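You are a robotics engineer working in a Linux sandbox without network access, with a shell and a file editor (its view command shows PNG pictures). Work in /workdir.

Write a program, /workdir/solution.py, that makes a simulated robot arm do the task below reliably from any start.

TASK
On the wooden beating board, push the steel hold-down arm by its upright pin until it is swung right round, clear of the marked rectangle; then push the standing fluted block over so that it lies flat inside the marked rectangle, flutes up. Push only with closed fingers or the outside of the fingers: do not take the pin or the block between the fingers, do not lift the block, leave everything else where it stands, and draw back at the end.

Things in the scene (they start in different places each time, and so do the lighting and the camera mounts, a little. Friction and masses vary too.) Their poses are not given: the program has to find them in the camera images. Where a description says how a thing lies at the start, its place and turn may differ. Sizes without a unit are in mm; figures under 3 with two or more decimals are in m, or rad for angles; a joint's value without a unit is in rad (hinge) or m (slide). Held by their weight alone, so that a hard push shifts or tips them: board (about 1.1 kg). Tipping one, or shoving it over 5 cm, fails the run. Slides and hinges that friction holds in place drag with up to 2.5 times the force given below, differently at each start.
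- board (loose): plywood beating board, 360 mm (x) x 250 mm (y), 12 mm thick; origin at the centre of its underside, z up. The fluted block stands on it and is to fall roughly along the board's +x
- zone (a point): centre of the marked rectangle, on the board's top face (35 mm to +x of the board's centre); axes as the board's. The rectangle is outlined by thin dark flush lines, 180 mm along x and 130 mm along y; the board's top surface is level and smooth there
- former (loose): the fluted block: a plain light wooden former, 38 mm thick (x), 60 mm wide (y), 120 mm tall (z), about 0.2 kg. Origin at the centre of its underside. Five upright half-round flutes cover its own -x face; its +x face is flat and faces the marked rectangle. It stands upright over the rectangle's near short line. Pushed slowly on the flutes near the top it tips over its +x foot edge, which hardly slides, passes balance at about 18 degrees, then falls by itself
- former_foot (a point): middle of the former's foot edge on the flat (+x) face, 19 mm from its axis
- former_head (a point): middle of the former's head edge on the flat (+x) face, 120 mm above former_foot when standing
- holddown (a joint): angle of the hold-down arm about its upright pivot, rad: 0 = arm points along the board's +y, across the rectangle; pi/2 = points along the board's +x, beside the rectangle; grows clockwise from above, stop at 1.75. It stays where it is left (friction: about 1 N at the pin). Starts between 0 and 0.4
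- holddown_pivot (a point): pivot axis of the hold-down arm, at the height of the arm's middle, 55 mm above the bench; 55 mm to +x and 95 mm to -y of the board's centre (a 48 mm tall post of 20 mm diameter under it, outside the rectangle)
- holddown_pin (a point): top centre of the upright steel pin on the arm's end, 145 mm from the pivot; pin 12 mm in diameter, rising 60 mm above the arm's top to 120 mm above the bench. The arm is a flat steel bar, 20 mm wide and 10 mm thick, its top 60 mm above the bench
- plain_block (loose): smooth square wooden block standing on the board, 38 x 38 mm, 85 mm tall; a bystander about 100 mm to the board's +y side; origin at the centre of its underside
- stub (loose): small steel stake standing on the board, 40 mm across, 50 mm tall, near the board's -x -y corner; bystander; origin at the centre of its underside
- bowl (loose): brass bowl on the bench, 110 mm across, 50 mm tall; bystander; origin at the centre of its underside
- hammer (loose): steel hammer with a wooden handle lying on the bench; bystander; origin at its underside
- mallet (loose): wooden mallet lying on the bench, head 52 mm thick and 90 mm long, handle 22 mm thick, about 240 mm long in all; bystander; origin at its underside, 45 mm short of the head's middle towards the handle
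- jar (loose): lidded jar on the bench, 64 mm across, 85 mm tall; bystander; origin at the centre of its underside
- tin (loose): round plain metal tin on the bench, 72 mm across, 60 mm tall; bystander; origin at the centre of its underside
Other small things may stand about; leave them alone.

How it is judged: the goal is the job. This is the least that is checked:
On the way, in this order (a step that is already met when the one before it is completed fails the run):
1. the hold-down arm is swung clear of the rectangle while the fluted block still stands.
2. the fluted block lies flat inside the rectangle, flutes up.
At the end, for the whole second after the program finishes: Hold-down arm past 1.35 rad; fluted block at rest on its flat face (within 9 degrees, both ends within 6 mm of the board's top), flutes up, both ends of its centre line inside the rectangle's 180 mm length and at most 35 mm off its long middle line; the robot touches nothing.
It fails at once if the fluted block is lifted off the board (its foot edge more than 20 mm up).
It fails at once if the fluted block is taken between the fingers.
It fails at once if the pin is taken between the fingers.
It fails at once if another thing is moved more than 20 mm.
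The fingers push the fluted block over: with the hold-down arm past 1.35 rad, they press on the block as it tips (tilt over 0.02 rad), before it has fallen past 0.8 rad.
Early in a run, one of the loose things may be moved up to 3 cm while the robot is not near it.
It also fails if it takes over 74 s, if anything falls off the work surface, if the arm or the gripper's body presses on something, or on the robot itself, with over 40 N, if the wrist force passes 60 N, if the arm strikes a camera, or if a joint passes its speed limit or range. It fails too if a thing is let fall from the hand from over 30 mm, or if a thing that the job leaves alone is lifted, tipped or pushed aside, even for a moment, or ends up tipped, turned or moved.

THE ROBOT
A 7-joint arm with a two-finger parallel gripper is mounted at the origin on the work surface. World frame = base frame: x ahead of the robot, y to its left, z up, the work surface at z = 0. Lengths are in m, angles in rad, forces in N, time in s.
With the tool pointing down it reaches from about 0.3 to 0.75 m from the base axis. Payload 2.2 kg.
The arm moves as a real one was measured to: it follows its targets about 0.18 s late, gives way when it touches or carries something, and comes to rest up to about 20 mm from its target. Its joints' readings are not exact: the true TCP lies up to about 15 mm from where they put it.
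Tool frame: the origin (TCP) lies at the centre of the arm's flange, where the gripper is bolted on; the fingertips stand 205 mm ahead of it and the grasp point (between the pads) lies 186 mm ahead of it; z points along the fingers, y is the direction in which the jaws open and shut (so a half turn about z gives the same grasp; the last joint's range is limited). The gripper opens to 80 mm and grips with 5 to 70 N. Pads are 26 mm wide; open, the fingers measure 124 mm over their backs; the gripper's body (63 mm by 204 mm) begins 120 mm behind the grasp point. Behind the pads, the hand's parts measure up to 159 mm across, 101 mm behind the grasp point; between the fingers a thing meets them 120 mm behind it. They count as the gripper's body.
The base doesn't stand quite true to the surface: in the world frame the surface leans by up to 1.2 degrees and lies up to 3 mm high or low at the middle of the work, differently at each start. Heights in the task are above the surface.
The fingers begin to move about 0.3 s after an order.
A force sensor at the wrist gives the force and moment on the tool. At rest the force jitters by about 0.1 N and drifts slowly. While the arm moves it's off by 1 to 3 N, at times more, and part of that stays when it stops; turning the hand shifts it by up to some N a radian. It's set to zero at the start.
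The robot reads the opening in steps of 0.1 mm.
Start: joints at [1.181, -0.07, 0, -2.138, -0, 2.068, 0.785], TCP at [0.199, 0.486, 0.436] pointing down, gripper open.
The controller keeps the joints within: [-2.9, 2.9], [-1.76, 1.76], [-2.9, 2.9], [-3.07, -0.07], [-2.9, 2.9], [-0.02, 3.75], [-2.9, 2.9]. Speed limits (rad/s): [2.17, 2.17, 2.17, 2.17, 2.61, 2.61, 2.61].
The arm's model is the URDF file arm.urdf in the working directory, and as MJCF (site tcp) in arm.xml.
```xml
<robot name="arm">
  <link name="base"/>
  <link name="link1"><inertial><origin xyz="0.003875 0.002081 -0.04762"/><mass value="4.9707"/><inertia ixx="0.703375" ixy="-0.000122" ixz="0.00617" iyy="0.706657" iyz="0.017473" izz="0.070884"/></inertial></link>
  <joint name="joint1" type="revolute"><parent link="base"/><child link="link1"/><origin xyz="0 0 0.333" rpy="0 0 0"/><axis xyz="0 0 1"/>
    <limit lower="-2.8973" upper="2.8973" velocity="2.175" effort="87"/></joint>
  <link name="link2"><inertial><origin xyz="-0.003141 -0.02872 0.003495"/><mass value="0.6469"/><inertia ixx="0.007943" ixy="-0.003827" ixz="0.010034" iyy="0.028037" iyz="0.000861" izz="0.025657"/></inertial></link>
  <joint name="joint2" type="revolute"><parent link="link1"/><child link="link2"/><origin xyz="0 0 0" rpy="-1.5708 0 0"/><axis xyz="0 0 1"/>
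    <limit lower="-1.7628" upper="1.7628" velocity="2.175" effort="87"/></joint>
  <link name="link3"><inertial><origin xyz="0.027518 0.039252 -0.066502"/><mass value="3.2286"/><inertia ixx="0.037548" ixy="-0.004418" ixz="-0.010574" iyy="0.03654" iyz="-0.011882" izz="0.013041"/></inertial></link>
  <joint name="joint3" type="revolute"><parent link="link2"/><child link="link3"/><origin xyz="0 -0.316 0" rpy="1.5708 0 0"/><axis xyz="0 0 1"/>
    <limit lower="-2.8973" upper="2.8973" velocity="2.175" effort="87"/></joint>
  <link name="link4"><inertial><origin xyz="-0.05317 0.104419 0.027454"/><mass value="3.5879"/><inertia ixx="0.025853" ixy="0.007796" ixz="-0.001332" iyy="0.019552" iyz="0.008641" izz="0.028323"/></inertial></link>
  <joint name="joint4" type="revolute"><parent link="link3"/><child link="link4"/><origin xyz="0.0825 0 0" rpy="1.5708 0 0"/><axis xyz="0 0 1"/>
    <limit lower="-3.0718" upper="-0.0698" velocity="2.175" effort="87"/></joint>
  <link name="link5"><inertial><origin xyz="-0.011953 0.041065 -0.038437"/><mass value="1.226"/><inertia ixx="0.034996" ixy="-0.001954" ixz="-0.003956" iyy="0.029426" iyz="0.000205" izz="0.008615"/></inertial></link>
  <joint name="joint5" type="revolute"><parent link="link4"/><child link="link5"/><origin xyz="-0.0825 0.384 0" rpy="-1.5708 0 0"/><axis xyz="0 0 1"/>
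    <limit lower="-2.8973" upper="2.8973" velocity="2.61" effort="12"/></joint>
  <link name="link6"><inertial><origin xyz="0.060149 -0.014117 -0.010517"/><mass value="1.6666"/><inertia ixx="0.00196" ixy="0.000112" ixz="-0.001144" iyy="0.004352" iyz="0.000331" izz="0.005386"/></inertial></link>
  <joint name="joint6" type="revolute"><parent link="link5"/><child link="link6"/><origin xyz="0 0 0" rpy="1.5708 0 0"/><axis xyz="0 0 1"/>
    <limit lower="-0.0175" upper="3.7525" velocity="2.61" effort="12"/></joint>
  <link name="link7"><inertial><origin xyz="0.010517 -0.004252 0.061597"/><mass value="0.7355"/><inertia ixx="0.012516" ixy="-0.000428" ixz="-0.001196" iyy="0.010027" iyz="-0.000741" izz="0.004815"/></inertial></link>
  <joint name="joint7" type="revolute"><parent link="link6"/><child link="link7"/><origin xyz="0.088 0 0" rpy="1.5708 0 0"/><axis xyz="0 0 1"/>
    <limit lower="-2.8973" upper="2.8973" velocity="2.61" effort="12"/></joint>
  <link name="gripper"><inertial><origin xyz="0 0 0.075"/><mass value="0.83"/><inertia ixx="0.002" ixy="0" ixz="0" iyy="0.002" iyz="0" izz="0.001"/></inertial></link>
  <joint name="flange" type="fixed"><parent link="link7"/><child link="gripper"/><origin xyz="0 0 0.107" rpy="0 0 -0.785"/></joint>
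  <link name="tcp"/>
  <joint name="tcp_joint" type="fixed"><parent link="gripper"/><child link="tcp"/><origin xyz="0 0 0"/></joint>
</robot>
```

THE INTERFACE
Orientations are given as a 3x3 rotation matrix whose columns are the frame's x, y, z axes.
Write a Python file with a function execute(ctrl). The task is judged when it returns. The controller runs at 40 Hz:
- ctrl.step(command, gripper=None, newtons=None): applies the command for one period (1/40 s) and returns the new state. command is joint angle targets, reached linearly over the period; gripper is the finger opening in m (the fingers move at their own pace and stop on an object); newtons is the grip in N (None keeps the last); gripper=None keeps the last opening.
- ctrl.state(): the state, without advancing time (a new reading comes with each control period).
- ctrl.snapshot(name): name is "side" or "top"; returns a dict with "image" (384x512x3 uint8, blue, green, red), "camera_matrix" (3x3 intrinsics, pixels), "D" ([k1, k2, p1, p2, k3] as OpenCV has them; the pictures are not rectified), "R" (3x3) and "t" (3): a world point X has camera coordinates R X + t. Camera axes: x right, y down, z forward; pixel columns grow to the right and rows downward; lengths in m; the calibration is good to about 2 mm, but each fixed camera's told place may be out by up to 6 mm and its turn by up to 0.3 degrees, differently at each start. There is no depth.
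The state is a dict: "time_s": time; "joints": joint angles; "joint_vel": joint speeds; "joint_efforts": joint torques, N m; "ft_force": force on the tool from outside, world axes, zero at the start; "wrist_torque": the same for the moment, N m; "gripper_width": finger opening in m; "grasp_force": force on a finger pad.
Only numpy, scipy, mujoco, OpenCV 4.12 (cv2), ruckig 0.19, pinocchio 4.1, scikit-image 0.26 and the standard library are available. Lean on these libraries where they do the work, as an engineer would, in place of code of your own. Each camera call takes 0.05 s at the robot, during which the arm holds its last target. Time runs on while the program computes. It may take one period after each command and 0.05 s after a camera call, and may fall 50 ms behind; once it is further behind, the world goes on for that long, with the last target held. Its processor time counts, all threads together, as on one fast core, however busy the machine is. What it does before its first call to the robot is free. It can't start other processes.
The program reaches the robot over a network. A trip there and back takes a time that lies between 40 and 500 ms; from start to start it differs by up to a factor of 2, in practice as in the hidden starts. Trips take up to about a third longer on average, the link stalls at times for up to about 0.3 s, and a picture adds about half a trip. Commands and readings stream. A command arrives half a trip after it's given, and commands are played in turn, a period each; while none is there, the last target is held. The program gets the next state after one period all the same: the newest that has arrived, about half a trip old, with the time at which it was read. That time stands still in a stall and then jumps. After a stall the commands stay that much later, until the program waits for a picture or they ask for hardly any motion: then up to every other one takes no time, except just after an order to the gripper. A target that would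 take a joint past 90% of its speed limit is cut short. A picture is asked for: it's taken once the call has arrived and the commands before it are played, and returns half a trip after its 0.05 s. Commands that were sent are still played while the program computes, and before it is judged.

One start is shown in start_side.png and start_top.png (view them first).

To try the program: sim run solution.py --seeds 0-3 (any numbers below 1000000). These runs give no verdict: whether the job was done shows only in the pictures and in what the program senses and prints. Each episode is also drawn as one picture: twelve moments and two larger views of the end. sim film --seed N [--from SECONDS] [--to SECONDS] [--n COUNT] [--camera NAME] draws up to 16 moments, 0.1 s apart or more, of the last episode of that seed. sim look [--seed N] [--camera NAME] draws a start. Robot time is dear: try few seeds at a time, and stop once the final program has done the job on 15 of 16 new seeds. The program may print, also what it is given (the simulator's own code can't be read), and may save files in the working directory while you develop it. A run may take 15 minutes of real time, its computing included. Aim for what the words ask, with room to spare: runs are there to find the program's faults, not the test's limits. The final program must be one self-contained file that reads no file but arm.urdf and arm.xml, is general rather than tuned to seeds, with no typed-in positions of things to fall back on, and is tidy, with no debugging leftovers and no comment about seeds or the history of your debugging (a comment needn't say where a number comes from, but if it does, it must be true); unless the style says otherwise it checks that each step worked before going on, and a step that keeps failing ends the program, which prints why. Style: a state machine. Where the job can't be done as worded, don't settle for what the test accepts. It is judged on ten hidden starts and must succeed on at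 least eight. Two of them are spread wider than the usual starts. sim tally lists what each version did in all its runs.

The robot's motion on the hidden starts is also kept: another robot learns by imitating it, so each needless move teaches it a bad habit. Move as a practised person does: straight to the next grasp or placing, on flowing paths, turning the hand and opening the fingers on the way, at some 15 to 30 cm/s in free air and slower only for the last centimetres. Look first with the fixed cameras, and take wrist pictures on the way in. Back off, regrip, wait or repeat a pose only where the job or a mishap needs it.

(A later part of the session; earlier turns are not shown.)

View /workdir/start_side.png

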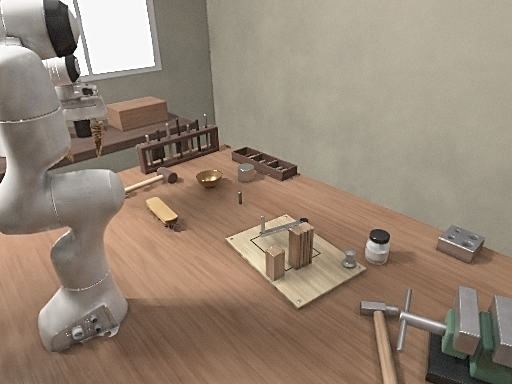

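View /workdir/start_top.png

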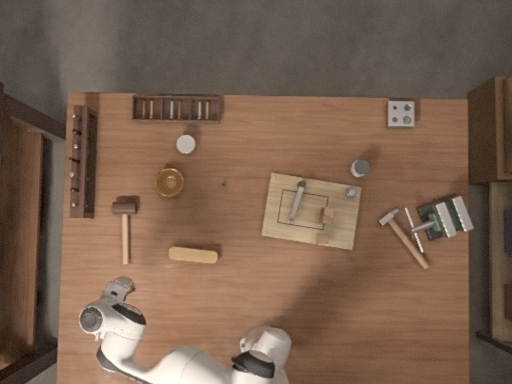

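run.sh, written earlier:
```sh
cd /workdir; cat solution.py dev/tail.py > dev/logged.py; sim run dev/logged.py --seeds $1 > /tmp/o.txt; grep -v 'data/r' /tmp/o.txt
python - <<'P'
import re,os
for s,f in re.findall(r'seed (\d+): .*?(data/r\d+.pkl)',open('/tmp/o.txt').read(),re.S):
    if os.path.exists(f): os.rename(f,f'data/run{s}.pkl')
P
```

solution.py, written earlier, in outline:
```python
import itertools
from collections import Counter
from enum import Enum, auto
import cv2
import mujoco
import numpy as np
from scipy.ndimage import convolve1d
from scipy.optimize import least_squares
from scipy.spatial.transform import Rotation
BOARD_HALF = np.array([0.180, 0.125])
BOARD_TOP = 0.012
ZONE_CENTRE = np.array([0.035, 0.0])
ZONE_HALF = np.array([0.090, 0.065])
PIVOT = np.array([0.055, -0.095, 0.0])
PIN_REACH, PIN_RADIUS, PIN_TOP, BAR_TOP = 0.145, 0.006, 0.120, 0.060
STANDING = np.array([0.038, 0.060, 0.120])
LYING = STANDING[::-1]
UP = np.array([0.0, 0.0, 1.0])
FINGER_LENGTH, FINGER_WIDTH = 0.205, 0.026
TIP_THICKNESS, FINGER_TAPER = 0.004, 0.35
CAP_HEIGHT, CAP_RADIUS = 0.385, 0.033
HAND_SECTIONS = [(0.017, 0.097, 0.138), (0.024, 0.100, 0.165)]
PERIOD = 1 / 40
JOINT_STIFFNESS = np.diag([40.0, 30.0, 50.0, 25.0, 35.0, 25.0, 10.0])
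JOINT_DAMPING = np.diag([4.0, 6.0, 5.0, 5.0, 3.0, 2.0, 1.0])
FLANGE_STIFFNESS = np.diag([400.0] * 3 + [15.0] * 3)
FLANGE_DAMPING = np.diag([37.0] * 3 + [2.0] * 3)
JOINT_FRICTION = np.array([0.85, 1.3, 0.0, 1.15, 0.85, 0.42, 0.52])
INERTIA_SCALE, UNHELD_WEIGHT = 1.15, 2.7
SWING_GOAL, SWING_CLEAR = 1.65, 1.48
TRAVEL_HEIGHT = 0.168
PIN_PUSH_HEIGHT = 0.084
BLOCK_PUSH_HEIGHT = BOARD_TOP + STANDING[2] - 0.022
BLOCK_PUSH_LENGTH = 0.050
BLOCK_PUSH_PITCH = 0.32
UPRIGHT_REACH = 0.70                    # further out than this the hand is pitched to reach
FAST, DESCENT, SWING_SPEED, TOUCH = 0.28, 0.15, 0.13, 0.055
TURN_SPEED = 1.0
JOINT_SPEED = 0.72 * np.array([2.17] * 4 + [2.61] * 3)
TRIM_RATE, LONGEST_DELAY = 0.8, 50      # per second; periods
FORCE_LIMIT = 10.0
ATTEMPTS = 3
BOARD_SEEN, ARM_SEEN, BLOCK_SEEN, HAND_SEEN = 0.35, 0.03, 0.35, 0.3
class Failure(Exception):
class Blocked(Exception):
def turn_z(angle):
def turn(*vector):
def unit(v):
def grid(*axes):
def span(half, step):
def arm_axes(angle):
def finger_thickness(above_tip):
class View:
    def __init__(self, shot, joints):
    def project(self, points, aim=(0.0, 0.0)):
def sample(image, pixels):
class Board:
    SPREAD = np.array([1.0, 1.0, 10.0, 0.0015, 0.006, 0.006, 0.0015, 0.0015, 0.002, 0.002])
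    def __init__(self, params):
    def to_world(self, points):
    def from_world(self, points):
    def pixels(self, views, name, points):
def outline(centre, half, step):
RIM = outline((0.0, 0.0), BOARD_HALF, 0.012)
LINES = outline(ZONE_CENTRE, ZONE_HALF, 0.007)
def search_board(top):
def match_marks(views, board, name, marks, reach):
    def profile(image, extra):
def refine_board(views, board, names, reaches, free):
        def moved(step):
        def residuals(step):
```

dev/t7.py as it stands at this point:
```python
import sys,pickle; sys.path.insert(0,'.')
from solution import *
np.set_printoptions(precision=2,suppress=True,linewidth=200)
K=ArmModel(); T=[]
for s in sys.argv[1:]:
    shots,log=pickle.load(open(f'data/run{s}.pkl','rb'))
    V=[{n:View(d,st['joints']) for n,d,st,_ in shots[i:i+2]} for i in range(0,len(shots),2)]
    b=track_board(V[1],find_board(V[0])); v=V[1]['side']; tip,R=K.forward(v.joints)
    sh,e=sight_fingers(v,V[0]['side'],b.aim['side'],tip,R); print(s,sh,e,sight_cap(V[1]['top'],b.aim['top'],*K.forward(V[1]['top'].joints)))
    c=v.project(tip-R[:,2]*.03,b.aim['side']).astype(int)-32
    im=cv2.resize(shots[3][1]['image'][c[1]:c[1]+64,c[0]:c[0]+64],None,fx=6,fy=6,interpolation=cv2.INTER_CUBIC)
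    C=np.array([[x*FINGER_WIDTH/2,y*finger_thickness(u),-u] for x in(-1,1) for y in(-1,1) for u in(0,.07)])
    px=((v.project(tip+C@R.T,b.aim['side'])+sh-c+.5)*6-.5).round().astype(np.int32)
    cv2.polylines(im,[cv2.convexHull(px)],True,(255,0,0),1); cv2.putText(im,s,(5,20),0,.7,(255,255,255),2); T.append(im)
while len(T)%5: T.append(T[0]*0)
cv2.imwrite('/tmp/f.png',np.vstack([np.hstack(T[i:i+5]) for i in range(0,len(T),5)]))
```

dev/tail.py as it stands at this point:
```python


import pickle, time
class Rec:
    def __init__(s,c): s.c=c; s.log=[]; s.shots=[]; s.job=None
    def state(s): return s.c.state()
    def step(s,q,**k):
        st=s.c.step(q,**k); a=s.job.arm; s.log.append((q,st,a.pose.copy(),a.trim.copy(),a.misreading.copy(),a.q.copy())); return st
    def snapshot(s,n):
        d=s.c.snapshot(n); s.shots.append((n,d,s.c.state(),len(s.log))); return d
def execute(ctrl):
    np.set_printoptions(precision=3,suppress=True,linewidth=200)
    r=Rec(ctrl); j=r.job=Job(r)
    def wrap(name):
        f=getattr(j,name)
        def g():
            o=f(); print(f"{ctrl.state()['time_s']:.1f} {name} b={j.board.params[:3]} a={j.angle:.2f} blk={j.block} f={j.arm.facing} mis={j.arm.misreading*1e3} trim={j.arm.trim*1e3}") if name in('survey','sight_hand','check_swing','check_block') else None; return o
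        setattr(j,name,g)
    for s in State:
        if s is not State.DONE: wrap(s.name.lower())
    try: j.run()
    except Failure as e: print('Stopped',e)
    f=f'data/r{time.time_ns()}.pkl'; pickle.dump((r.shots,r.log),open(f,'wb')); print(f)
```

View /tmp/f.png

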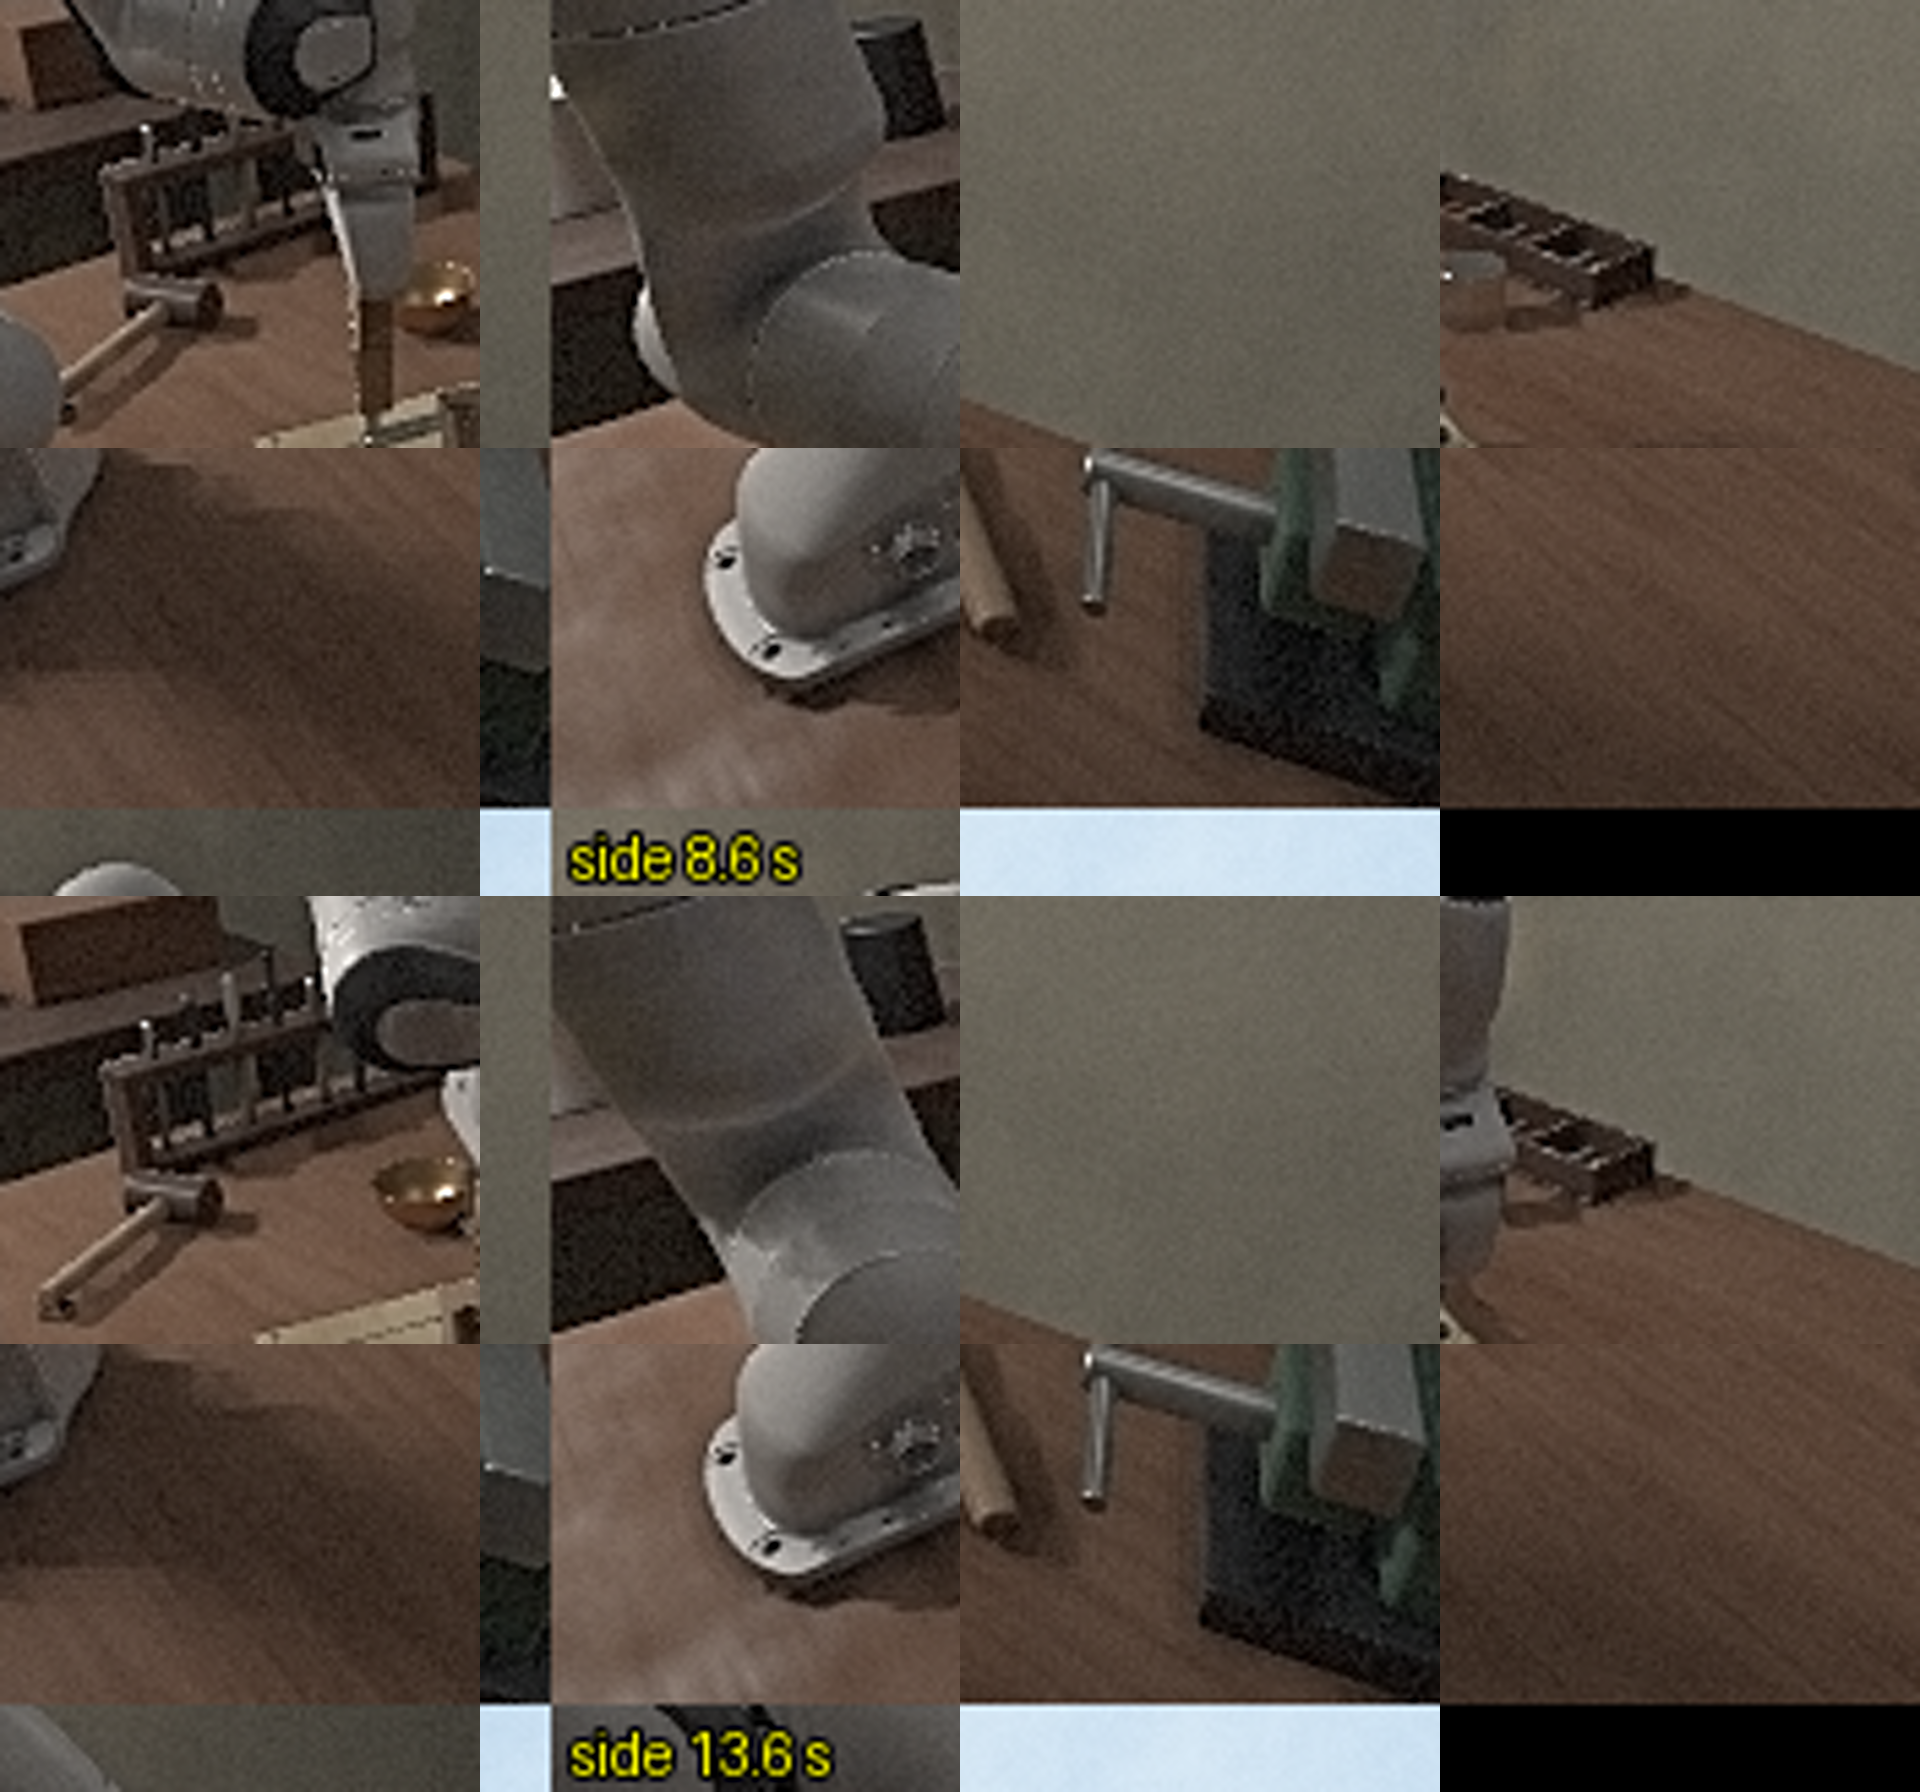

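```bash
cd /workdir; python - <<'E'
import cv2,numpy as np
R=[]
for n in 'ab':
    im=cv2.imread(f'/tmp/{n}.png'); h=im.shape[0]//3; w=im.shape[1]//3; k=w/512
    T=[cv2.resize(im[r*h:(r+1)*h,c*w:(c+1)*w][int(160*k):int(280*k),int(165*k):int(295*k)],(480,448),interpolation=cv2.INTER_CUBIC) for r in range(3) for c in range(3)]
    R+=[np.hstack(T[:4]),np.hstack(T[4:8])]
cv2.imwrite('/tmp/f.png',cv2.convertScaleAbs(np.vstack(R),alpha=1.6))
E
```

View /tmp/f.png

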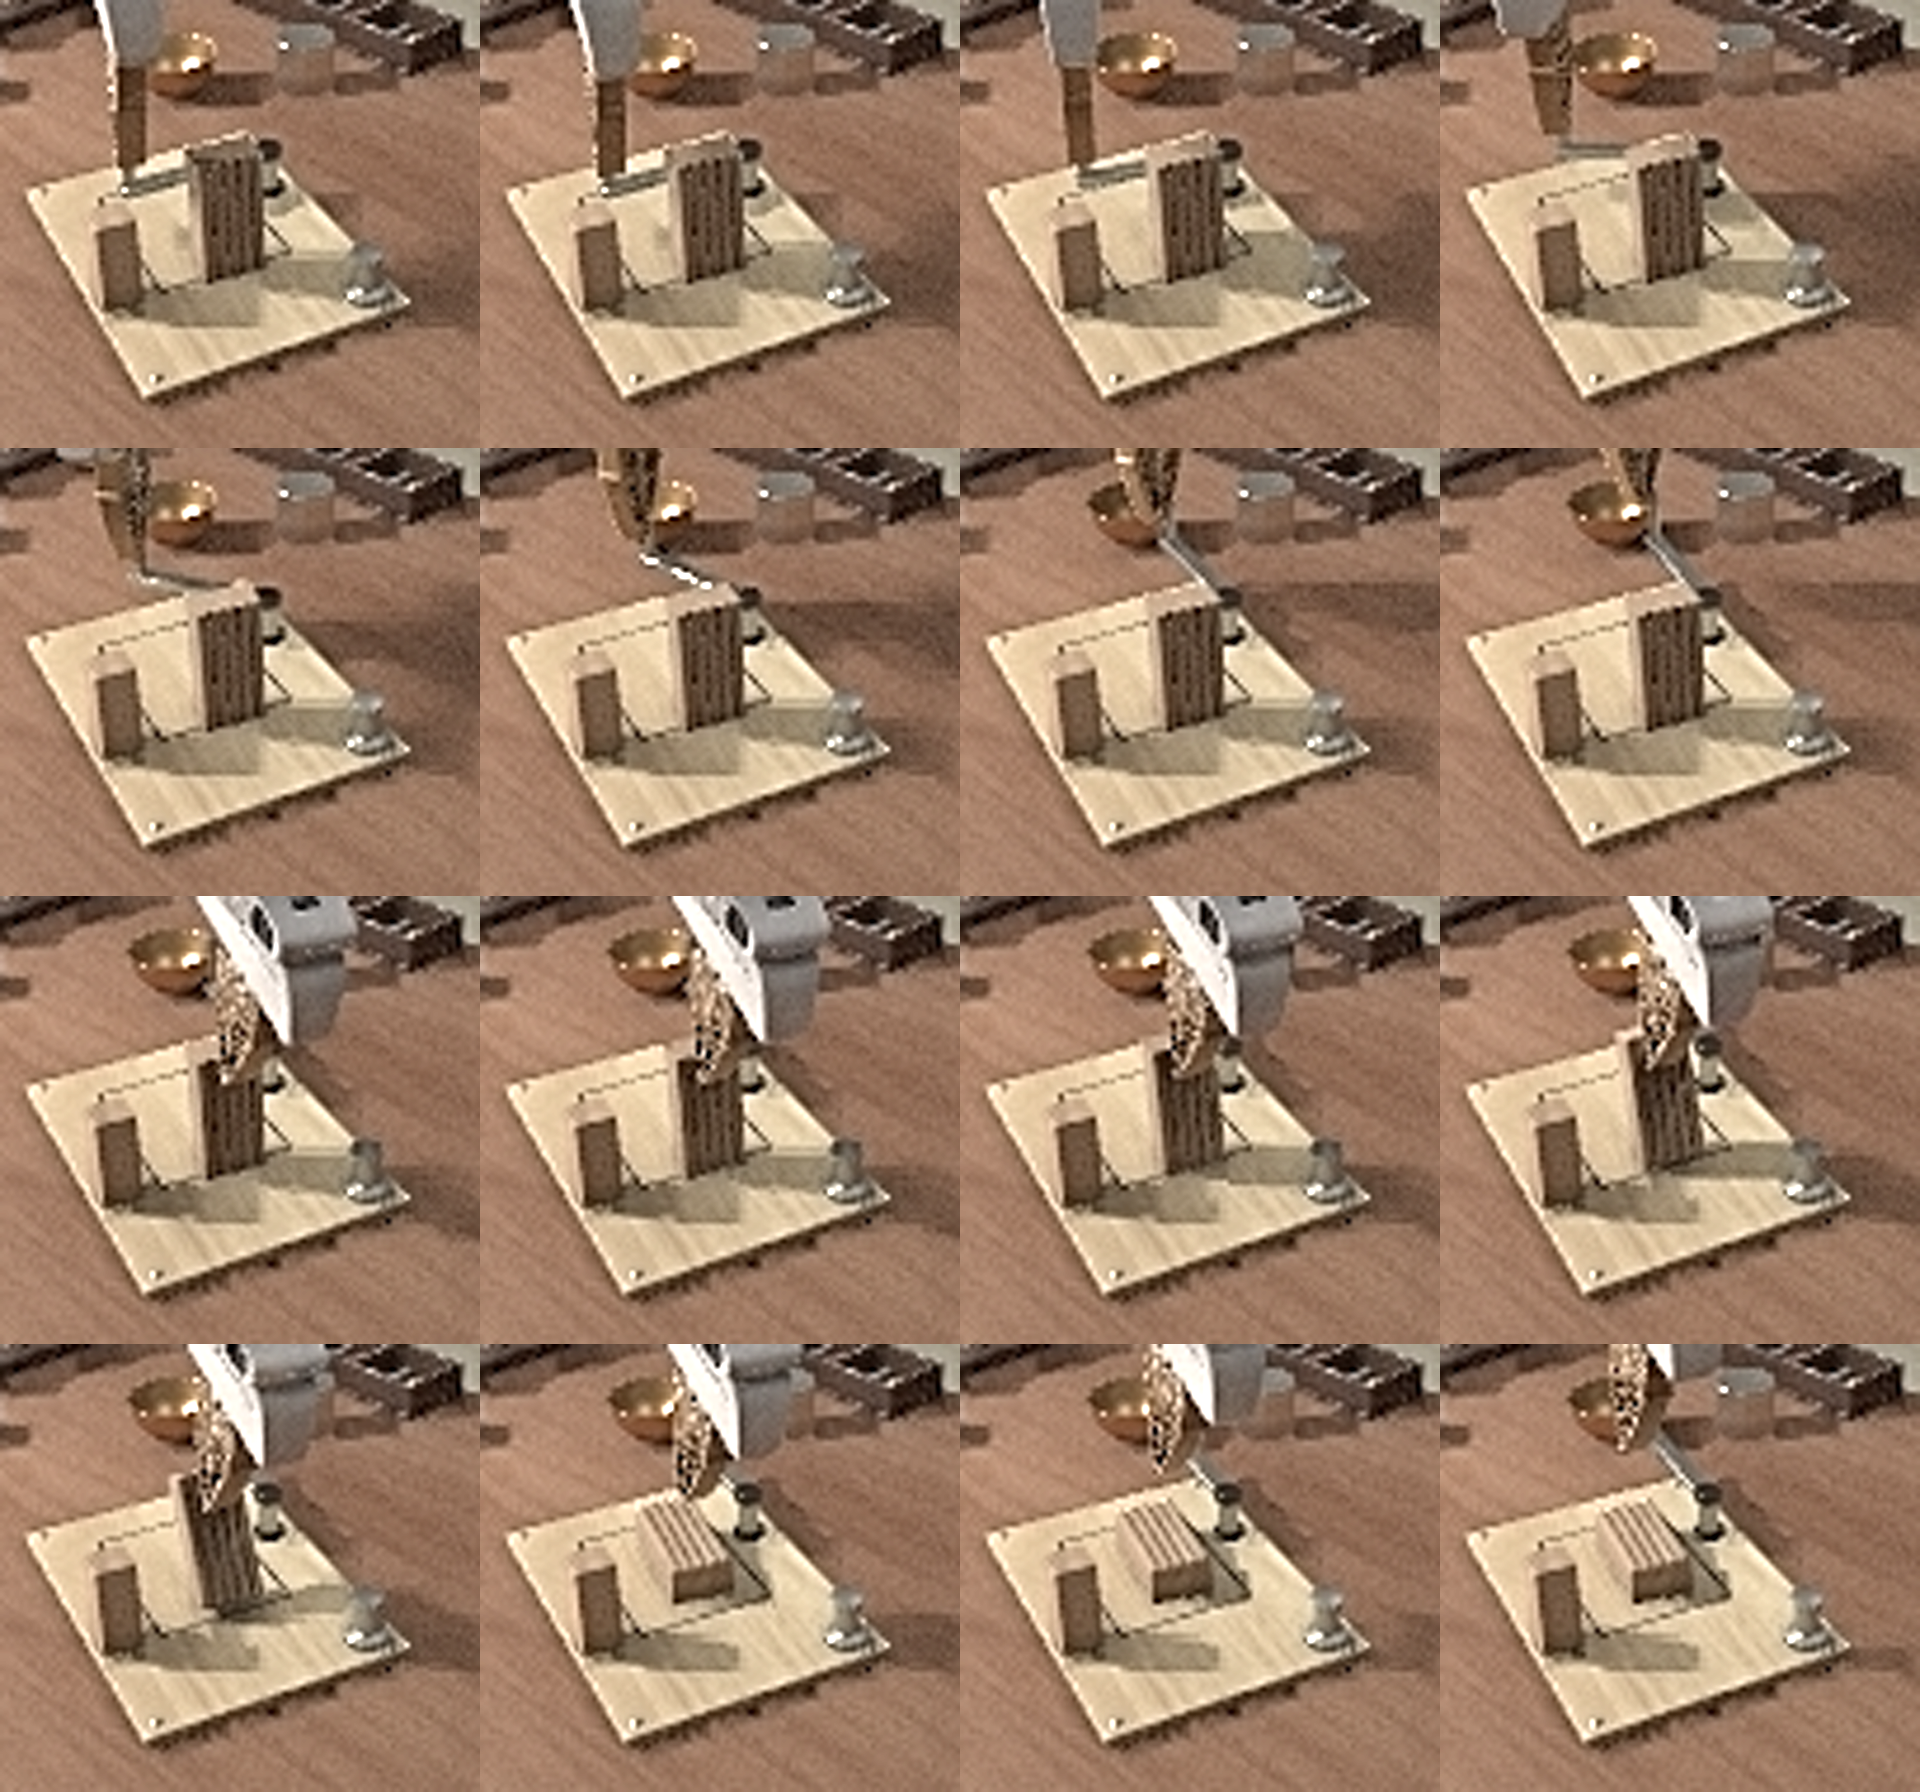

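```bash
cd /workdir; cat > dev/t10.py <<'E'
import sys,pickle; sys.path.insert(0,'.')
from solution import *
rng=np.random.default_rng(0); E=[];F=[]
for s in [1]+list(range(5,22)):
    shots,log=pickle.load(open(f'data/run{s}.pkl','rb'))
    V=[{n:View(d,st['joints']) for n,d,st,_ in shots[i:i+2]} for i in range(0,4,2)]
    b=find_board(V[0]); j=Job.__new__(Job); j.board=b; p=j.block=find_box(V[0],b,STANDING,(-.055,0),.048)[0]; j.block_seen=j.block_evidence(V[0])
    for k in range(4):
        a=rng.uniform(0,7); d=rng.uniform(.008,.03)*np.array([np.cos(a),np.sin(a)])
        t=track_board(V[1],Board(b.params+np.r_[d,rng.uniform(-.15,.15),np.zeros(7)])); E.append(np.linalg.norm(t.params[:2]-b.params[:2])+.2*abs(t.yaw-b.yaw))
        j.block=p+np.r_[d,0]; ok=j.block_stands(V[1]); F.append(np.linalg.norm(j.block[:2]-p[:2])+(not ok))
print(np.sort(E)[-6:]*1e3,np.sort(F)[-12:]*1e3)
E
python dev/t10.py
python - <<'E'
t=open('dev/tail_full.py').read()
t=t.replace("    try: j.run()",'''    G=globals(); sw,tp=j.swing,j.tip
    def swing():
        G['SWING_GOAL']=1.0 if j.tries[State.SWING]==1 else 1.65; return sw()
    def tip():
        G['BLOCK_PUSH_LENGTH']=0.008 if j.tries[State.TIP]==1 else 0.05; return tp()
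    j.swing,j.tip=swing,tip
    try: j.run()''')
open('dev/tail.py','w').write(t)
E
bash dev/run.sh 0 | grep -v -e printed -e drawn
python - <<'E'
t=open('dev/tail_full.py').read()
t=t.replace("    try: j.run()",'''    jp=j.arm.joint_path; j.arm.joint_path=lambda p,f,m: None if f<0 else jp(p,f,m)
    st=r.step
    def step(q,**k):
        s=dict(st(q,**k))
        if len(r.log)==200: s['ft_force']=s['ft_force']+20
        return s
    r.step=step
    try: j.run()''')
open('dev/tail.py','w').write(t)
E
bash dev/run.sh 11 | grep -v -e printed -e drawn; cp dev/tail_full.py dev/tail.py; sim tally | tail -4
```

```text
[1.99953781 2.33509496 3.00999106 3.28935537 4.06243575 5.05596855] [ 3.69943205  3.7077289   3.72700018  3.8084806   3.98616566  4.99985352
  5.35171922  5.97428051  6.30372172  8.14099542 10.52851793 11.30614827]
seed 0: ran (26.83 s, 0.9 s of it while the program computed)
  peaks (forces smoothed over 0.04 s; joint_speed as a share of its limit): {'wrist_N': 2.77, 'joint_speed': 0.68}
    0.7 survey b=[ 0.572 -0.123  1.131] a=0.19 blk=[-0.041  0.007  0.15 ] f=-1 mis=[0. 0. 0.] trim=[0. 0. 0.]
    4.6 sight_hand b=[ 0.572 -0.123  1.13 ] a=0.19 blk=[-0.041  0.007  0.15 ] f=-1 mis=[-0.496  1.353 -6.823] trim=[-2.81  -1.377  7.483]
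    CHECK_SWING: the hold-down arm is only at 0.90 rad
    9.4 check_swing b=[ 0.572 -0.123  1.131] a=0.90 blk=[-0.041  0.007  0.15 ] f=-1 mis=[-0.496  1.353 -6.823] trim=[-2.006  0.653  7.277]
    12.0 sight_hand b=[ 0.572 -0.123  1.13 ] a=0.89 blk=[-0.041  0.007  0.15 ] f=-1 mis=[ -9.467  11.122 -14.427] trim=[  6.619 -11.549  15.315]
    16.8 check_swing b=[ 0.572 -0.123  1.129] a=1.60 blk=[-0.041  0.007  0.15 ] f=-1 mis=[ -9.467  11.122 -14.427] trim=[ 6.92  -9.049 14.978]
    CHECK_BLOCK: the block still stands
    19.7 check_block b=[ 0.572 -0.123  1.13 ] a=1.60 blk=[-0.041  0.007  0.15 ] f=-1 mis=[ -9.467  11.122 -14.427] trim=[  8.278 -10.883  14.235]
    21.6 check_swing b=[ 0.572 -0.123  1.13 ] a=1.60 blk=[-0.041  0.007  0.15 ] f=-1 mis=[ -9.467  11.122 -14.427] trim=[ 6.957 -9.123 15.093]
    Done: hold-down arm at 1.60 rad, block lying 19 mm inside the lines
    25.4 check_block b=[ 0.572 -0.123  1.131] a=1.60 blk=[-0.041  0.007  0.15 ] f=-1 mis=[ -9.467  11.122 -14.427] trim=[  8.222 -10.801  14.189]
1 run
seed 11: ran (23.32 s, 0.75 s of it while the program computed)
  peaks (forces smoothed over 0.04 s; joint_speed as a share of its limit): {'wrist_N': 2.33, 'joint_speed': 0.69}
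    0.7 survey b=[0.499 0.045 1.149] a=0.26 blk=[-0.05   0.011 -0.19 ] f=1 mis=[0. 0. 0.] trim=[0. 0. 0.]
    4.1 sight_hand b=[0.499 0.045 1.15 ] a=0.24 blk=[-0.05   0.011 -0.19 ] f=1 mis=[-7.328  2.862 -0.503] trim=[ 5.823 -3.224  0.985]
    SWING: the hand met an obstacle
    CHECK_SWING: the hold-down arm is only at 1.21 rad
    10.4 check_swing b=[0.499 0.045 1.149] a=1.21 blk=[-0.05   0.011 -0.19 ] f=1 mis=[-7.328  2.862 -0.503] trim=[ 8.178 -2.584  2.596]
    13.2 sight_hand b=[0.499 0.045 1.149] a=1.21 blk=[-0.05   0.011 -0.19 ] f=1 mis=[-9.644  3.298 -2.159] trim=[ 6.446 -5.286  2.945]
    18.1 check_swing b=[0.499 0.045 1.149] a=1.64 blk=[-0.05   0.011 -0.19 ] f=1 mis=[-9.644  3.298 -2.159] trim=[ 9.602 -3.018  2.842]
    Done: hold-down arm at 1.62 rad, block lying 18 mm inside the lines
    21.9 check_block b=[0.499 0.045 1.149] a=1.62 blk=[-0.05   0.011 -0.19 ] f=1 mis=[-9.644  3.298 -2.159] trim=[ 8.934 -3.826  2.928]
1 run
version 7, dev/logged.py: 4 runs, on seeds 5-6,12-13; peak wrist force 3 N, highest fall 0 mm, largest shift of a thing to be left alone 0 mm
version 8, dev/logged.py: 1 runs, on seeds 0; peak wrist force 3 N, highest fall 0 mm, largest shift of a thing to be left alone 0 mm
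version 9, dev/logged.py: 1 runs, on seeds 11; peak wrist force 2 N, highest fall 0 mm, largest shift of a thing to be left alone 0 mm
The program as it stands hasn't run.
```

```bash
cd /workdir; cat > dev/t11.py <<'E'
import sys,pickle; sys.path.insert(0,'.')
from solution import *
np.set_printoptions(precision=3,suppress=True,linewidth=200)
K=ArmModel(); T=[]
for s in sys.argv[1:]:
  shots,log=pickle.load(open(f'data/run{s}.pkl','rb'))
  V=[{n:View(d,st['joints']) for n,d,st,_ in shots[i:i+2]} for i in range(0,len(shots),2)]
  b=find_board(V[0])
  for i in range(1,min(len(V),6)):
    v=V[i]['side']; tip,R=K.forward(v.joints); j=Job.__new__(Job); j.board=b; j.empty_views=V[0]; j.arm=Arm.__new__(Arm); j.arm.model=K; j.arm.misreading=np.zeros(3)
    sh,e=sight_fingers(v,V[0]['side'],b.aim['side'],tip,R); m=j.measure_misreading(V[i]); print(s,i,sh,round(e,2),sight_cap(V[i]['top'],b.aim['top'],*K.forward(V[i]['top'].joints))[0],None if m is None else (m*1e3).round(1),tip,np.abs(shots[2*i+1][2]['joint_vel']).max().round(3))
    c=v.project(tip-R[:,2]*.05,b.aim['side']).astype(int)-32
    im=cv2.resize(shots[2*i+1][1]['image'][c[1]:c[1]+64,c[0]:c[0]+64],None,fx=6,fy=6,interpolation=cv2.INTER_CUBIC)
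    C=np.array([[x*FINGER_WIDTH/2,y*finger_thickness(u),-u] for x in(-1,1) for y in(-1,1) for u in(0,.07)])
    px=((v.project(tip+C@R.T,b.aim['side'])+sh-c+.5)*6-.5).round().astype(np.int32)
    cv2.polylines(im,[cv2.convexHull(px)],True,(255,0,0),1); cv2.putText(im,f'{s}.{i}',(5,20),0,.7,(255,255,255),2); T.append(im)
while len(T)%5: T.append(T[0]*0)
cv2.imwrite('/tmp/f.png',np.vstack([np.hstack(T[i:i+5]) for i in range(0,len(T),5)]))
E
python dev/t11.py 0 11 5 6 12
```

View /tmp/f.png

```text
0 1 [-0.5  2. ] 0.71 [-0.5  0. ] [-0.5  1.4 -6.8] [ 0.539 -0.06   0.168] 0.001
0 2 [-2.5  2. ] 0.68 [-1.5  0. ] [-2.9  5.2 -7. ] [ 0.532 -0.203  0.174] 0.001
0 3 [-5.5  4. ] 0.49 [-0.5  0. ] [ -9.7  10.8 -14. ] [0.612 0.011 0.176] 0.001
0 4 [-2.5  2. ] 0.63 [-1.  0.] [-3.3  4.6 -6.5] [ 0.54  -0.211  0.181] 0.003
0 5 [-4.5  3. ] 0.56 [-0.5 -1. ] [-6.1  7.7 -8.8] [ 0.434 -0.152  0.254] 0.005
11 1 [-2.5  0.5] 0.72 [-0.5  2. ] [-7.3  2.9 -0.5] [0.468 0.12  0.168] 0.001
11 2 [-2.5  0. ] 0.73 [-0.5  1. ] [-5.6  3.8  0.5] [ 0.456 -0.039  0.168] 0.001
11 3 [-3.  1.] 0.77 [0. 2.] [-9.3  3.4 -2.3] [0.588 0.192 0.17 ] 0.001
11 4 [-3.  0.] 0.8 [-1.   1.5] [-6.6  5.   0.4] [ 0.459 -0.04   0.171] 0.001
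11 5 [-2.5  0.5] 0.8 [-0.5  1. ] [-5.4  3.2 -0.9] [ 0.349 -0.015  0.242] 0.001
5 1 [-2.  1.] 0.72 [-0.5  1.5] [-5.5  2.6 -2.1] [0.451 0.018 0.169] 0.001
5 2 [-3.   0.5] 0.62 [-1.   1.5] [-6.2  4.9 -0.7] [ 0.483 -0.155  0.169] 0.0
5 3 [-2.5  1.5] 0.59 [-0.5  0.5] [-4.8  3.7 -3.6] [ 0.37  -0.101  0.241] 0.002
6 1 [-3.5  0. ] 0.62 [-1.   0.5] [-5.8  6.7 -0.6] [ 0.482 -0.115  0.171] 0.0
6 2 [-2.5  1.5] 0.53 [-0.5 -1.5] None [ 0.523 -0.283  0.171] 0.001
6 3 [-3.5  0.5] 0.48 [-1.  -0.5] [-3.9  6.8 -2.7] [ 0.417 -0.208  0.243] 0.002
12 1 [-5.  2.] 0.85 [-1.5  2. ] [-11.8   8.1  -5.5] [0.38  0.116 0.166] 0.001
12 2 [-5.   0.5] 0.68 [-2.5  2. ] [-9.6  9.8 -1.7] [ 0.429 -0.013  0.176] 0.001
12 3 [-4.   1.5] 0.66 [-2.  1.] [-7.1  7.7 -4.7] [0.341 0.006 0.245] 0.001
```

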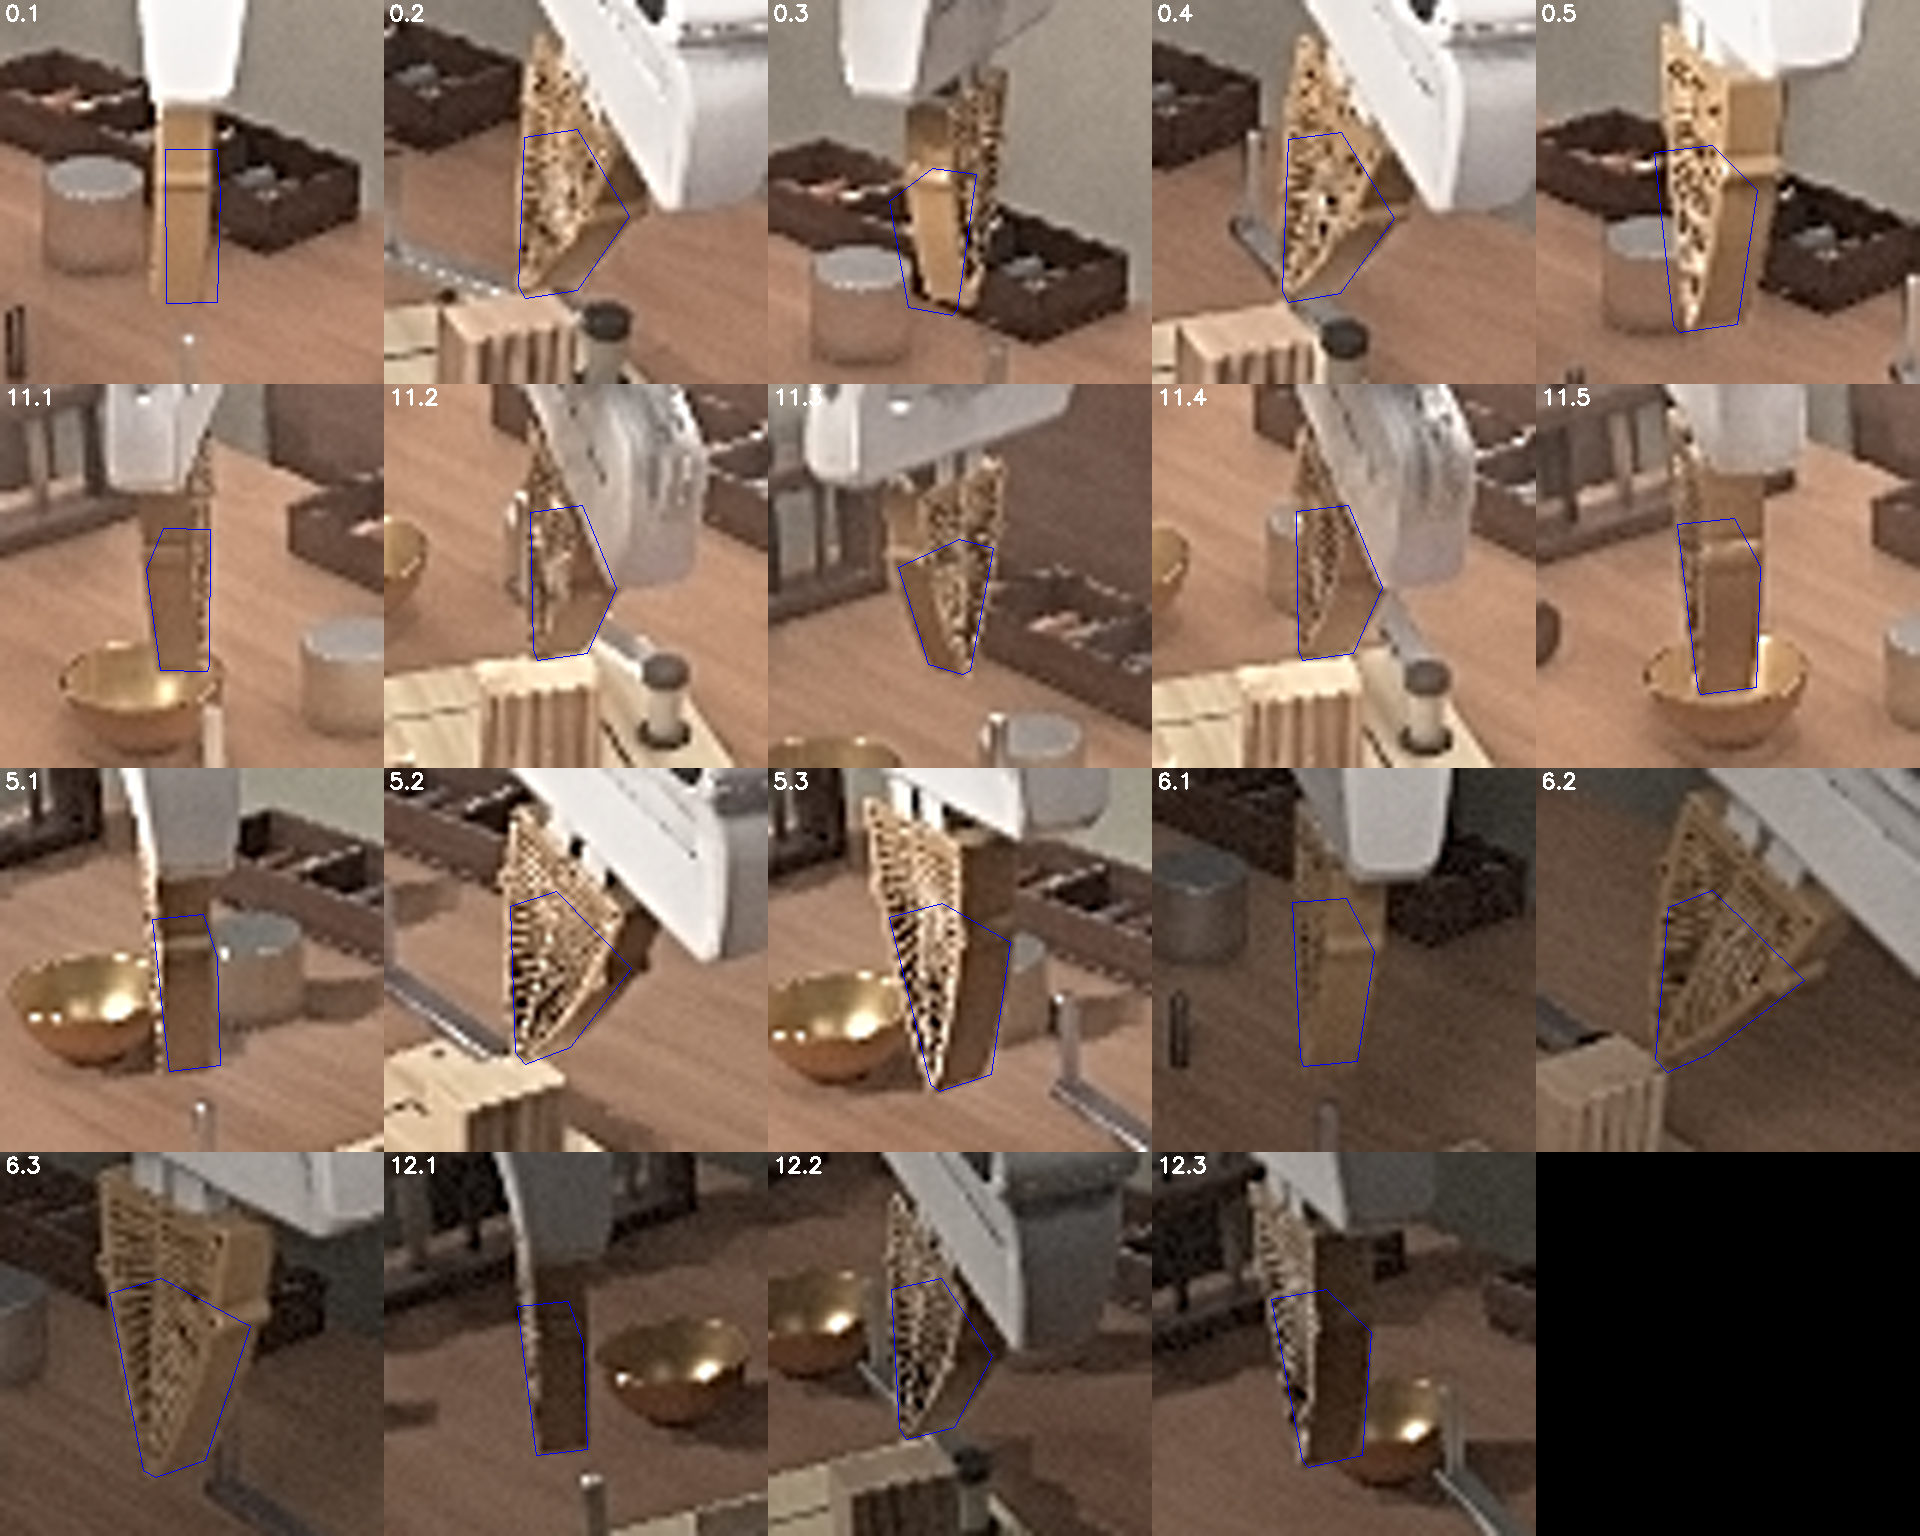

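```bash
cd /workdir; cat > dev/t12.py <<'E'
import sys,pickle; sys.path.insert(0,'.')
import solution; from solution import *
np.set_printoptions(precision=2,suppress=True,linewidth=200)
K=ArmModel(); D=[]
for s in [0,1,2,5]+list(range(6,22)):
  shots,log=pickle.load(open(f'data/run{s}.pkl','rb'))
  V=[{n:View(d,st['joints']) for n,d,st,_ in shots[i:i+2]} for i in range(0,len(shots),2)]
  b=find_board(V[0])
  for i in range(1,len(V)):
    v=V[i]['side']; tip,R=K.forward(v.joints); e=V[0]['side']
    wedge = [(FINGER_WIDTH / 2, finger_thickness(h), h) for h in (0.0, 0.07)]
    cap=sight_cap(V[i]['top'],b.aim['top'],*K.forward(V[i]['top'].joints))[0]
    D.append(dict(s=s,i=i,v=v,e=e,im=shots[2*i+1][1]['image'],im0=shots[1][1]['image'],f=lower_outline(v,b.aim['side'],tip,R,wedge),h=lower_outline(v,b.aim['side'],tip,R,HAND_SECTIONS),z=(v.R@tip+v.t)[2]/351*1e3,cap=cap))
S=np.array([d['s'] for d in D])
def con(im,io,lim,gap=1):
    i,o=io; m=(i+o)/2; i=m+(i-m)*gap; o=m+(o-m)*gap
    return np.tanh((sample(im,i+SHIFTS[:,None])-sample(im,o+SHIFTS[:,None]))/lim).mean(1)
def bl(im): return cv2.GaussianBlur(im.astype(np.float32),(0,0),.6)
for d in D:
    v,e=d['v'],d['e']; F={}
    ch=np.linalg.norm(v.colour-e.colour,axis=-1)
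    F['old']=contrast(np.clip(v.amber,0,.45)+np.clip(ch,0,.3)/2,*d['f'],.15); F['hold']=contrast(v.grey,*d['h'],.2)
    B=bl(d['im']);B0=bl(d['im0']); sc=np.median(B0[200:,:,1])
    lin=(B[...,1]-B[...,0])/sc; lin0=(B0[...,1]-B0[...,0])/sc
    F['lin']=con(lin,d['f'],.1)
    L=np.log(B+sc*.4);L0=np.log(B0+sc*.4); am=L[...,1]-L[...,0]; am0=L0[...,1]-L0[...,0]
    F['soft']=con(am,d['f'],.08); F['dsoft']=con(abs(am-am0),d['f'],.08)
    c2=np.linalg.norm((L-L0)@np.float32([[1/3,1/3,1/3],[0,3,-3],[-3,3,0]]).T,axis=-1)
    F['ch']=con(c2,d['f'],.2); F['hch']=con(c2,d['h'],.3)
    F['h']=con(v.grey,d['h'],.3); F['hs']=con(L[...,0]-L[...,2],d['h'],.2)
    d['F']=F
def ev(keys):
    P=[]
    for d in D:
        sc=sum(d['F'][k] for k in keys); w=np.exp((sc-sc.max())/(.02*len(keys))); P.append(w@SHIFTS/w.sum()*d['z'])
    P=np.array(P); r=np.vstack([P[S==s]-np.median(P[S==s],0) for s in set(S) if (S==s).sum()>2])
    X=np.c_[[d['cap'] for d in D],np.ones(len(D))]; r2=P-X@np.linalg.lstsq(X,P)[0]
    return np.sqrt((r**2).mean(0)),abs(r).max(0),r2.std(0),abs(r2).max(0),P.mean(0)
R=[]
fk=['old','lin','soft','dsoft','ch']
for n in (1,2):
  for f in itertools.combinations(fk,n):
    for h in (['hold'],['h'],['hs'],['hch'],['hs','hch']):
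        o=ev(list(f)+h); R.append((o[0].sum()+o[2].sum(),f,h,o))
R.sort(key=lambda x:x[0])
for r in R[:14]+[r for r in R if r[1]==('old',) and r[2]==['hold']]: print(round(r[0],2),r[1],r[2],*r[3])
E
python dev/t12.py
```

```text
6.87 ('old',) ['hs', 'hch'] [1.27 1.3 ] [2.97 4.35] [1.82 2.47] [4.71 6.34] [-8.6   1.58]
6.88 ('old', 'soft') ['hs', 'hch'] [1.48 1.2 ] [4.54 4.54] [1.76 2.43] [4.16 6.9 ] [-8.41  1.95]
7.09 ('old', 'dsoft') ['hs', 'hch'] [1.43 1.46] [4.28 4.63] [1.79 2.42] [4.36 6.8 ] [-8.57  1.55]
7.35 ('soft',) ['hs', 'hch'] [1.71 1.47] [6.27 4.89] [1.74 2.43] [4.86 7.07] [-8.4   1.16]
7.42 ('old', 'ch') ['hs', 'hch'] [1.29 1.48] [4.96 3.82] [1.85 2.8 ] [4.71 6.6 ] [-8.85  1.65]
7.47 ('old', 'lin') ['hs', 'hch'] [1.57 1.3 ] [5.5  3.72] [1.92 2.68] [4.42 8.94] [-8.85  1.2 ]
7.5 ('soft', 'ch') ['hs', 'hch'] [1.57 1.25] [6.72 3.34] [1.85 2.82] [ 4.88 10.44] [-8.86  1.23]
7.82 ('soft', 'dsoft') ['hs', 'hch'] [1.87 1.73] [7.69 4.65] [1.82 2.41] [6.34 6.21] [-8.47  1.06]
7.99 ('soft', 'ch') ['hold'] [1.38 1.96] [5.41 7.82] [1.66 2.99] [4.04 9.84] [-8.86  3.34]
8.2 ('soft', 'ch') ['h'] [1.49 1.92] [5.35 7.44] [1.73 3.06] [3.9  9.87] [-8.93  3.21]
8.39 ('soft', 'ch') ['hs'] [1.4  2.13] [4.81 7.76] [1.68 3.17] [ 3.52 10.22] [-8.92  3.01]
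8.64 ('soft',) ['hs'] [1.81 1.92] [4.77 7.53] [1.88 3.03] [4.81 9.35] [-8.7  3.7]
8.85 ('old', 'ch') ['hold'] [1.61 2.01] [5.26 7.17] [1.94 3.29] [ 4.24 10.13] [-9.07  3.51]
8.9 ('old', 'ch') ['h'] [1.57 1.99] [4.98 7.  ] [1.92 3.42] [ 4.06 10.12] [-9.08  3.41]
10.19 ('old',) ['hold'] [2.25 2.07] [5.42 7.97] [2.25 3.61] [ 5.58 10.38] [-8.98  3.96]
```

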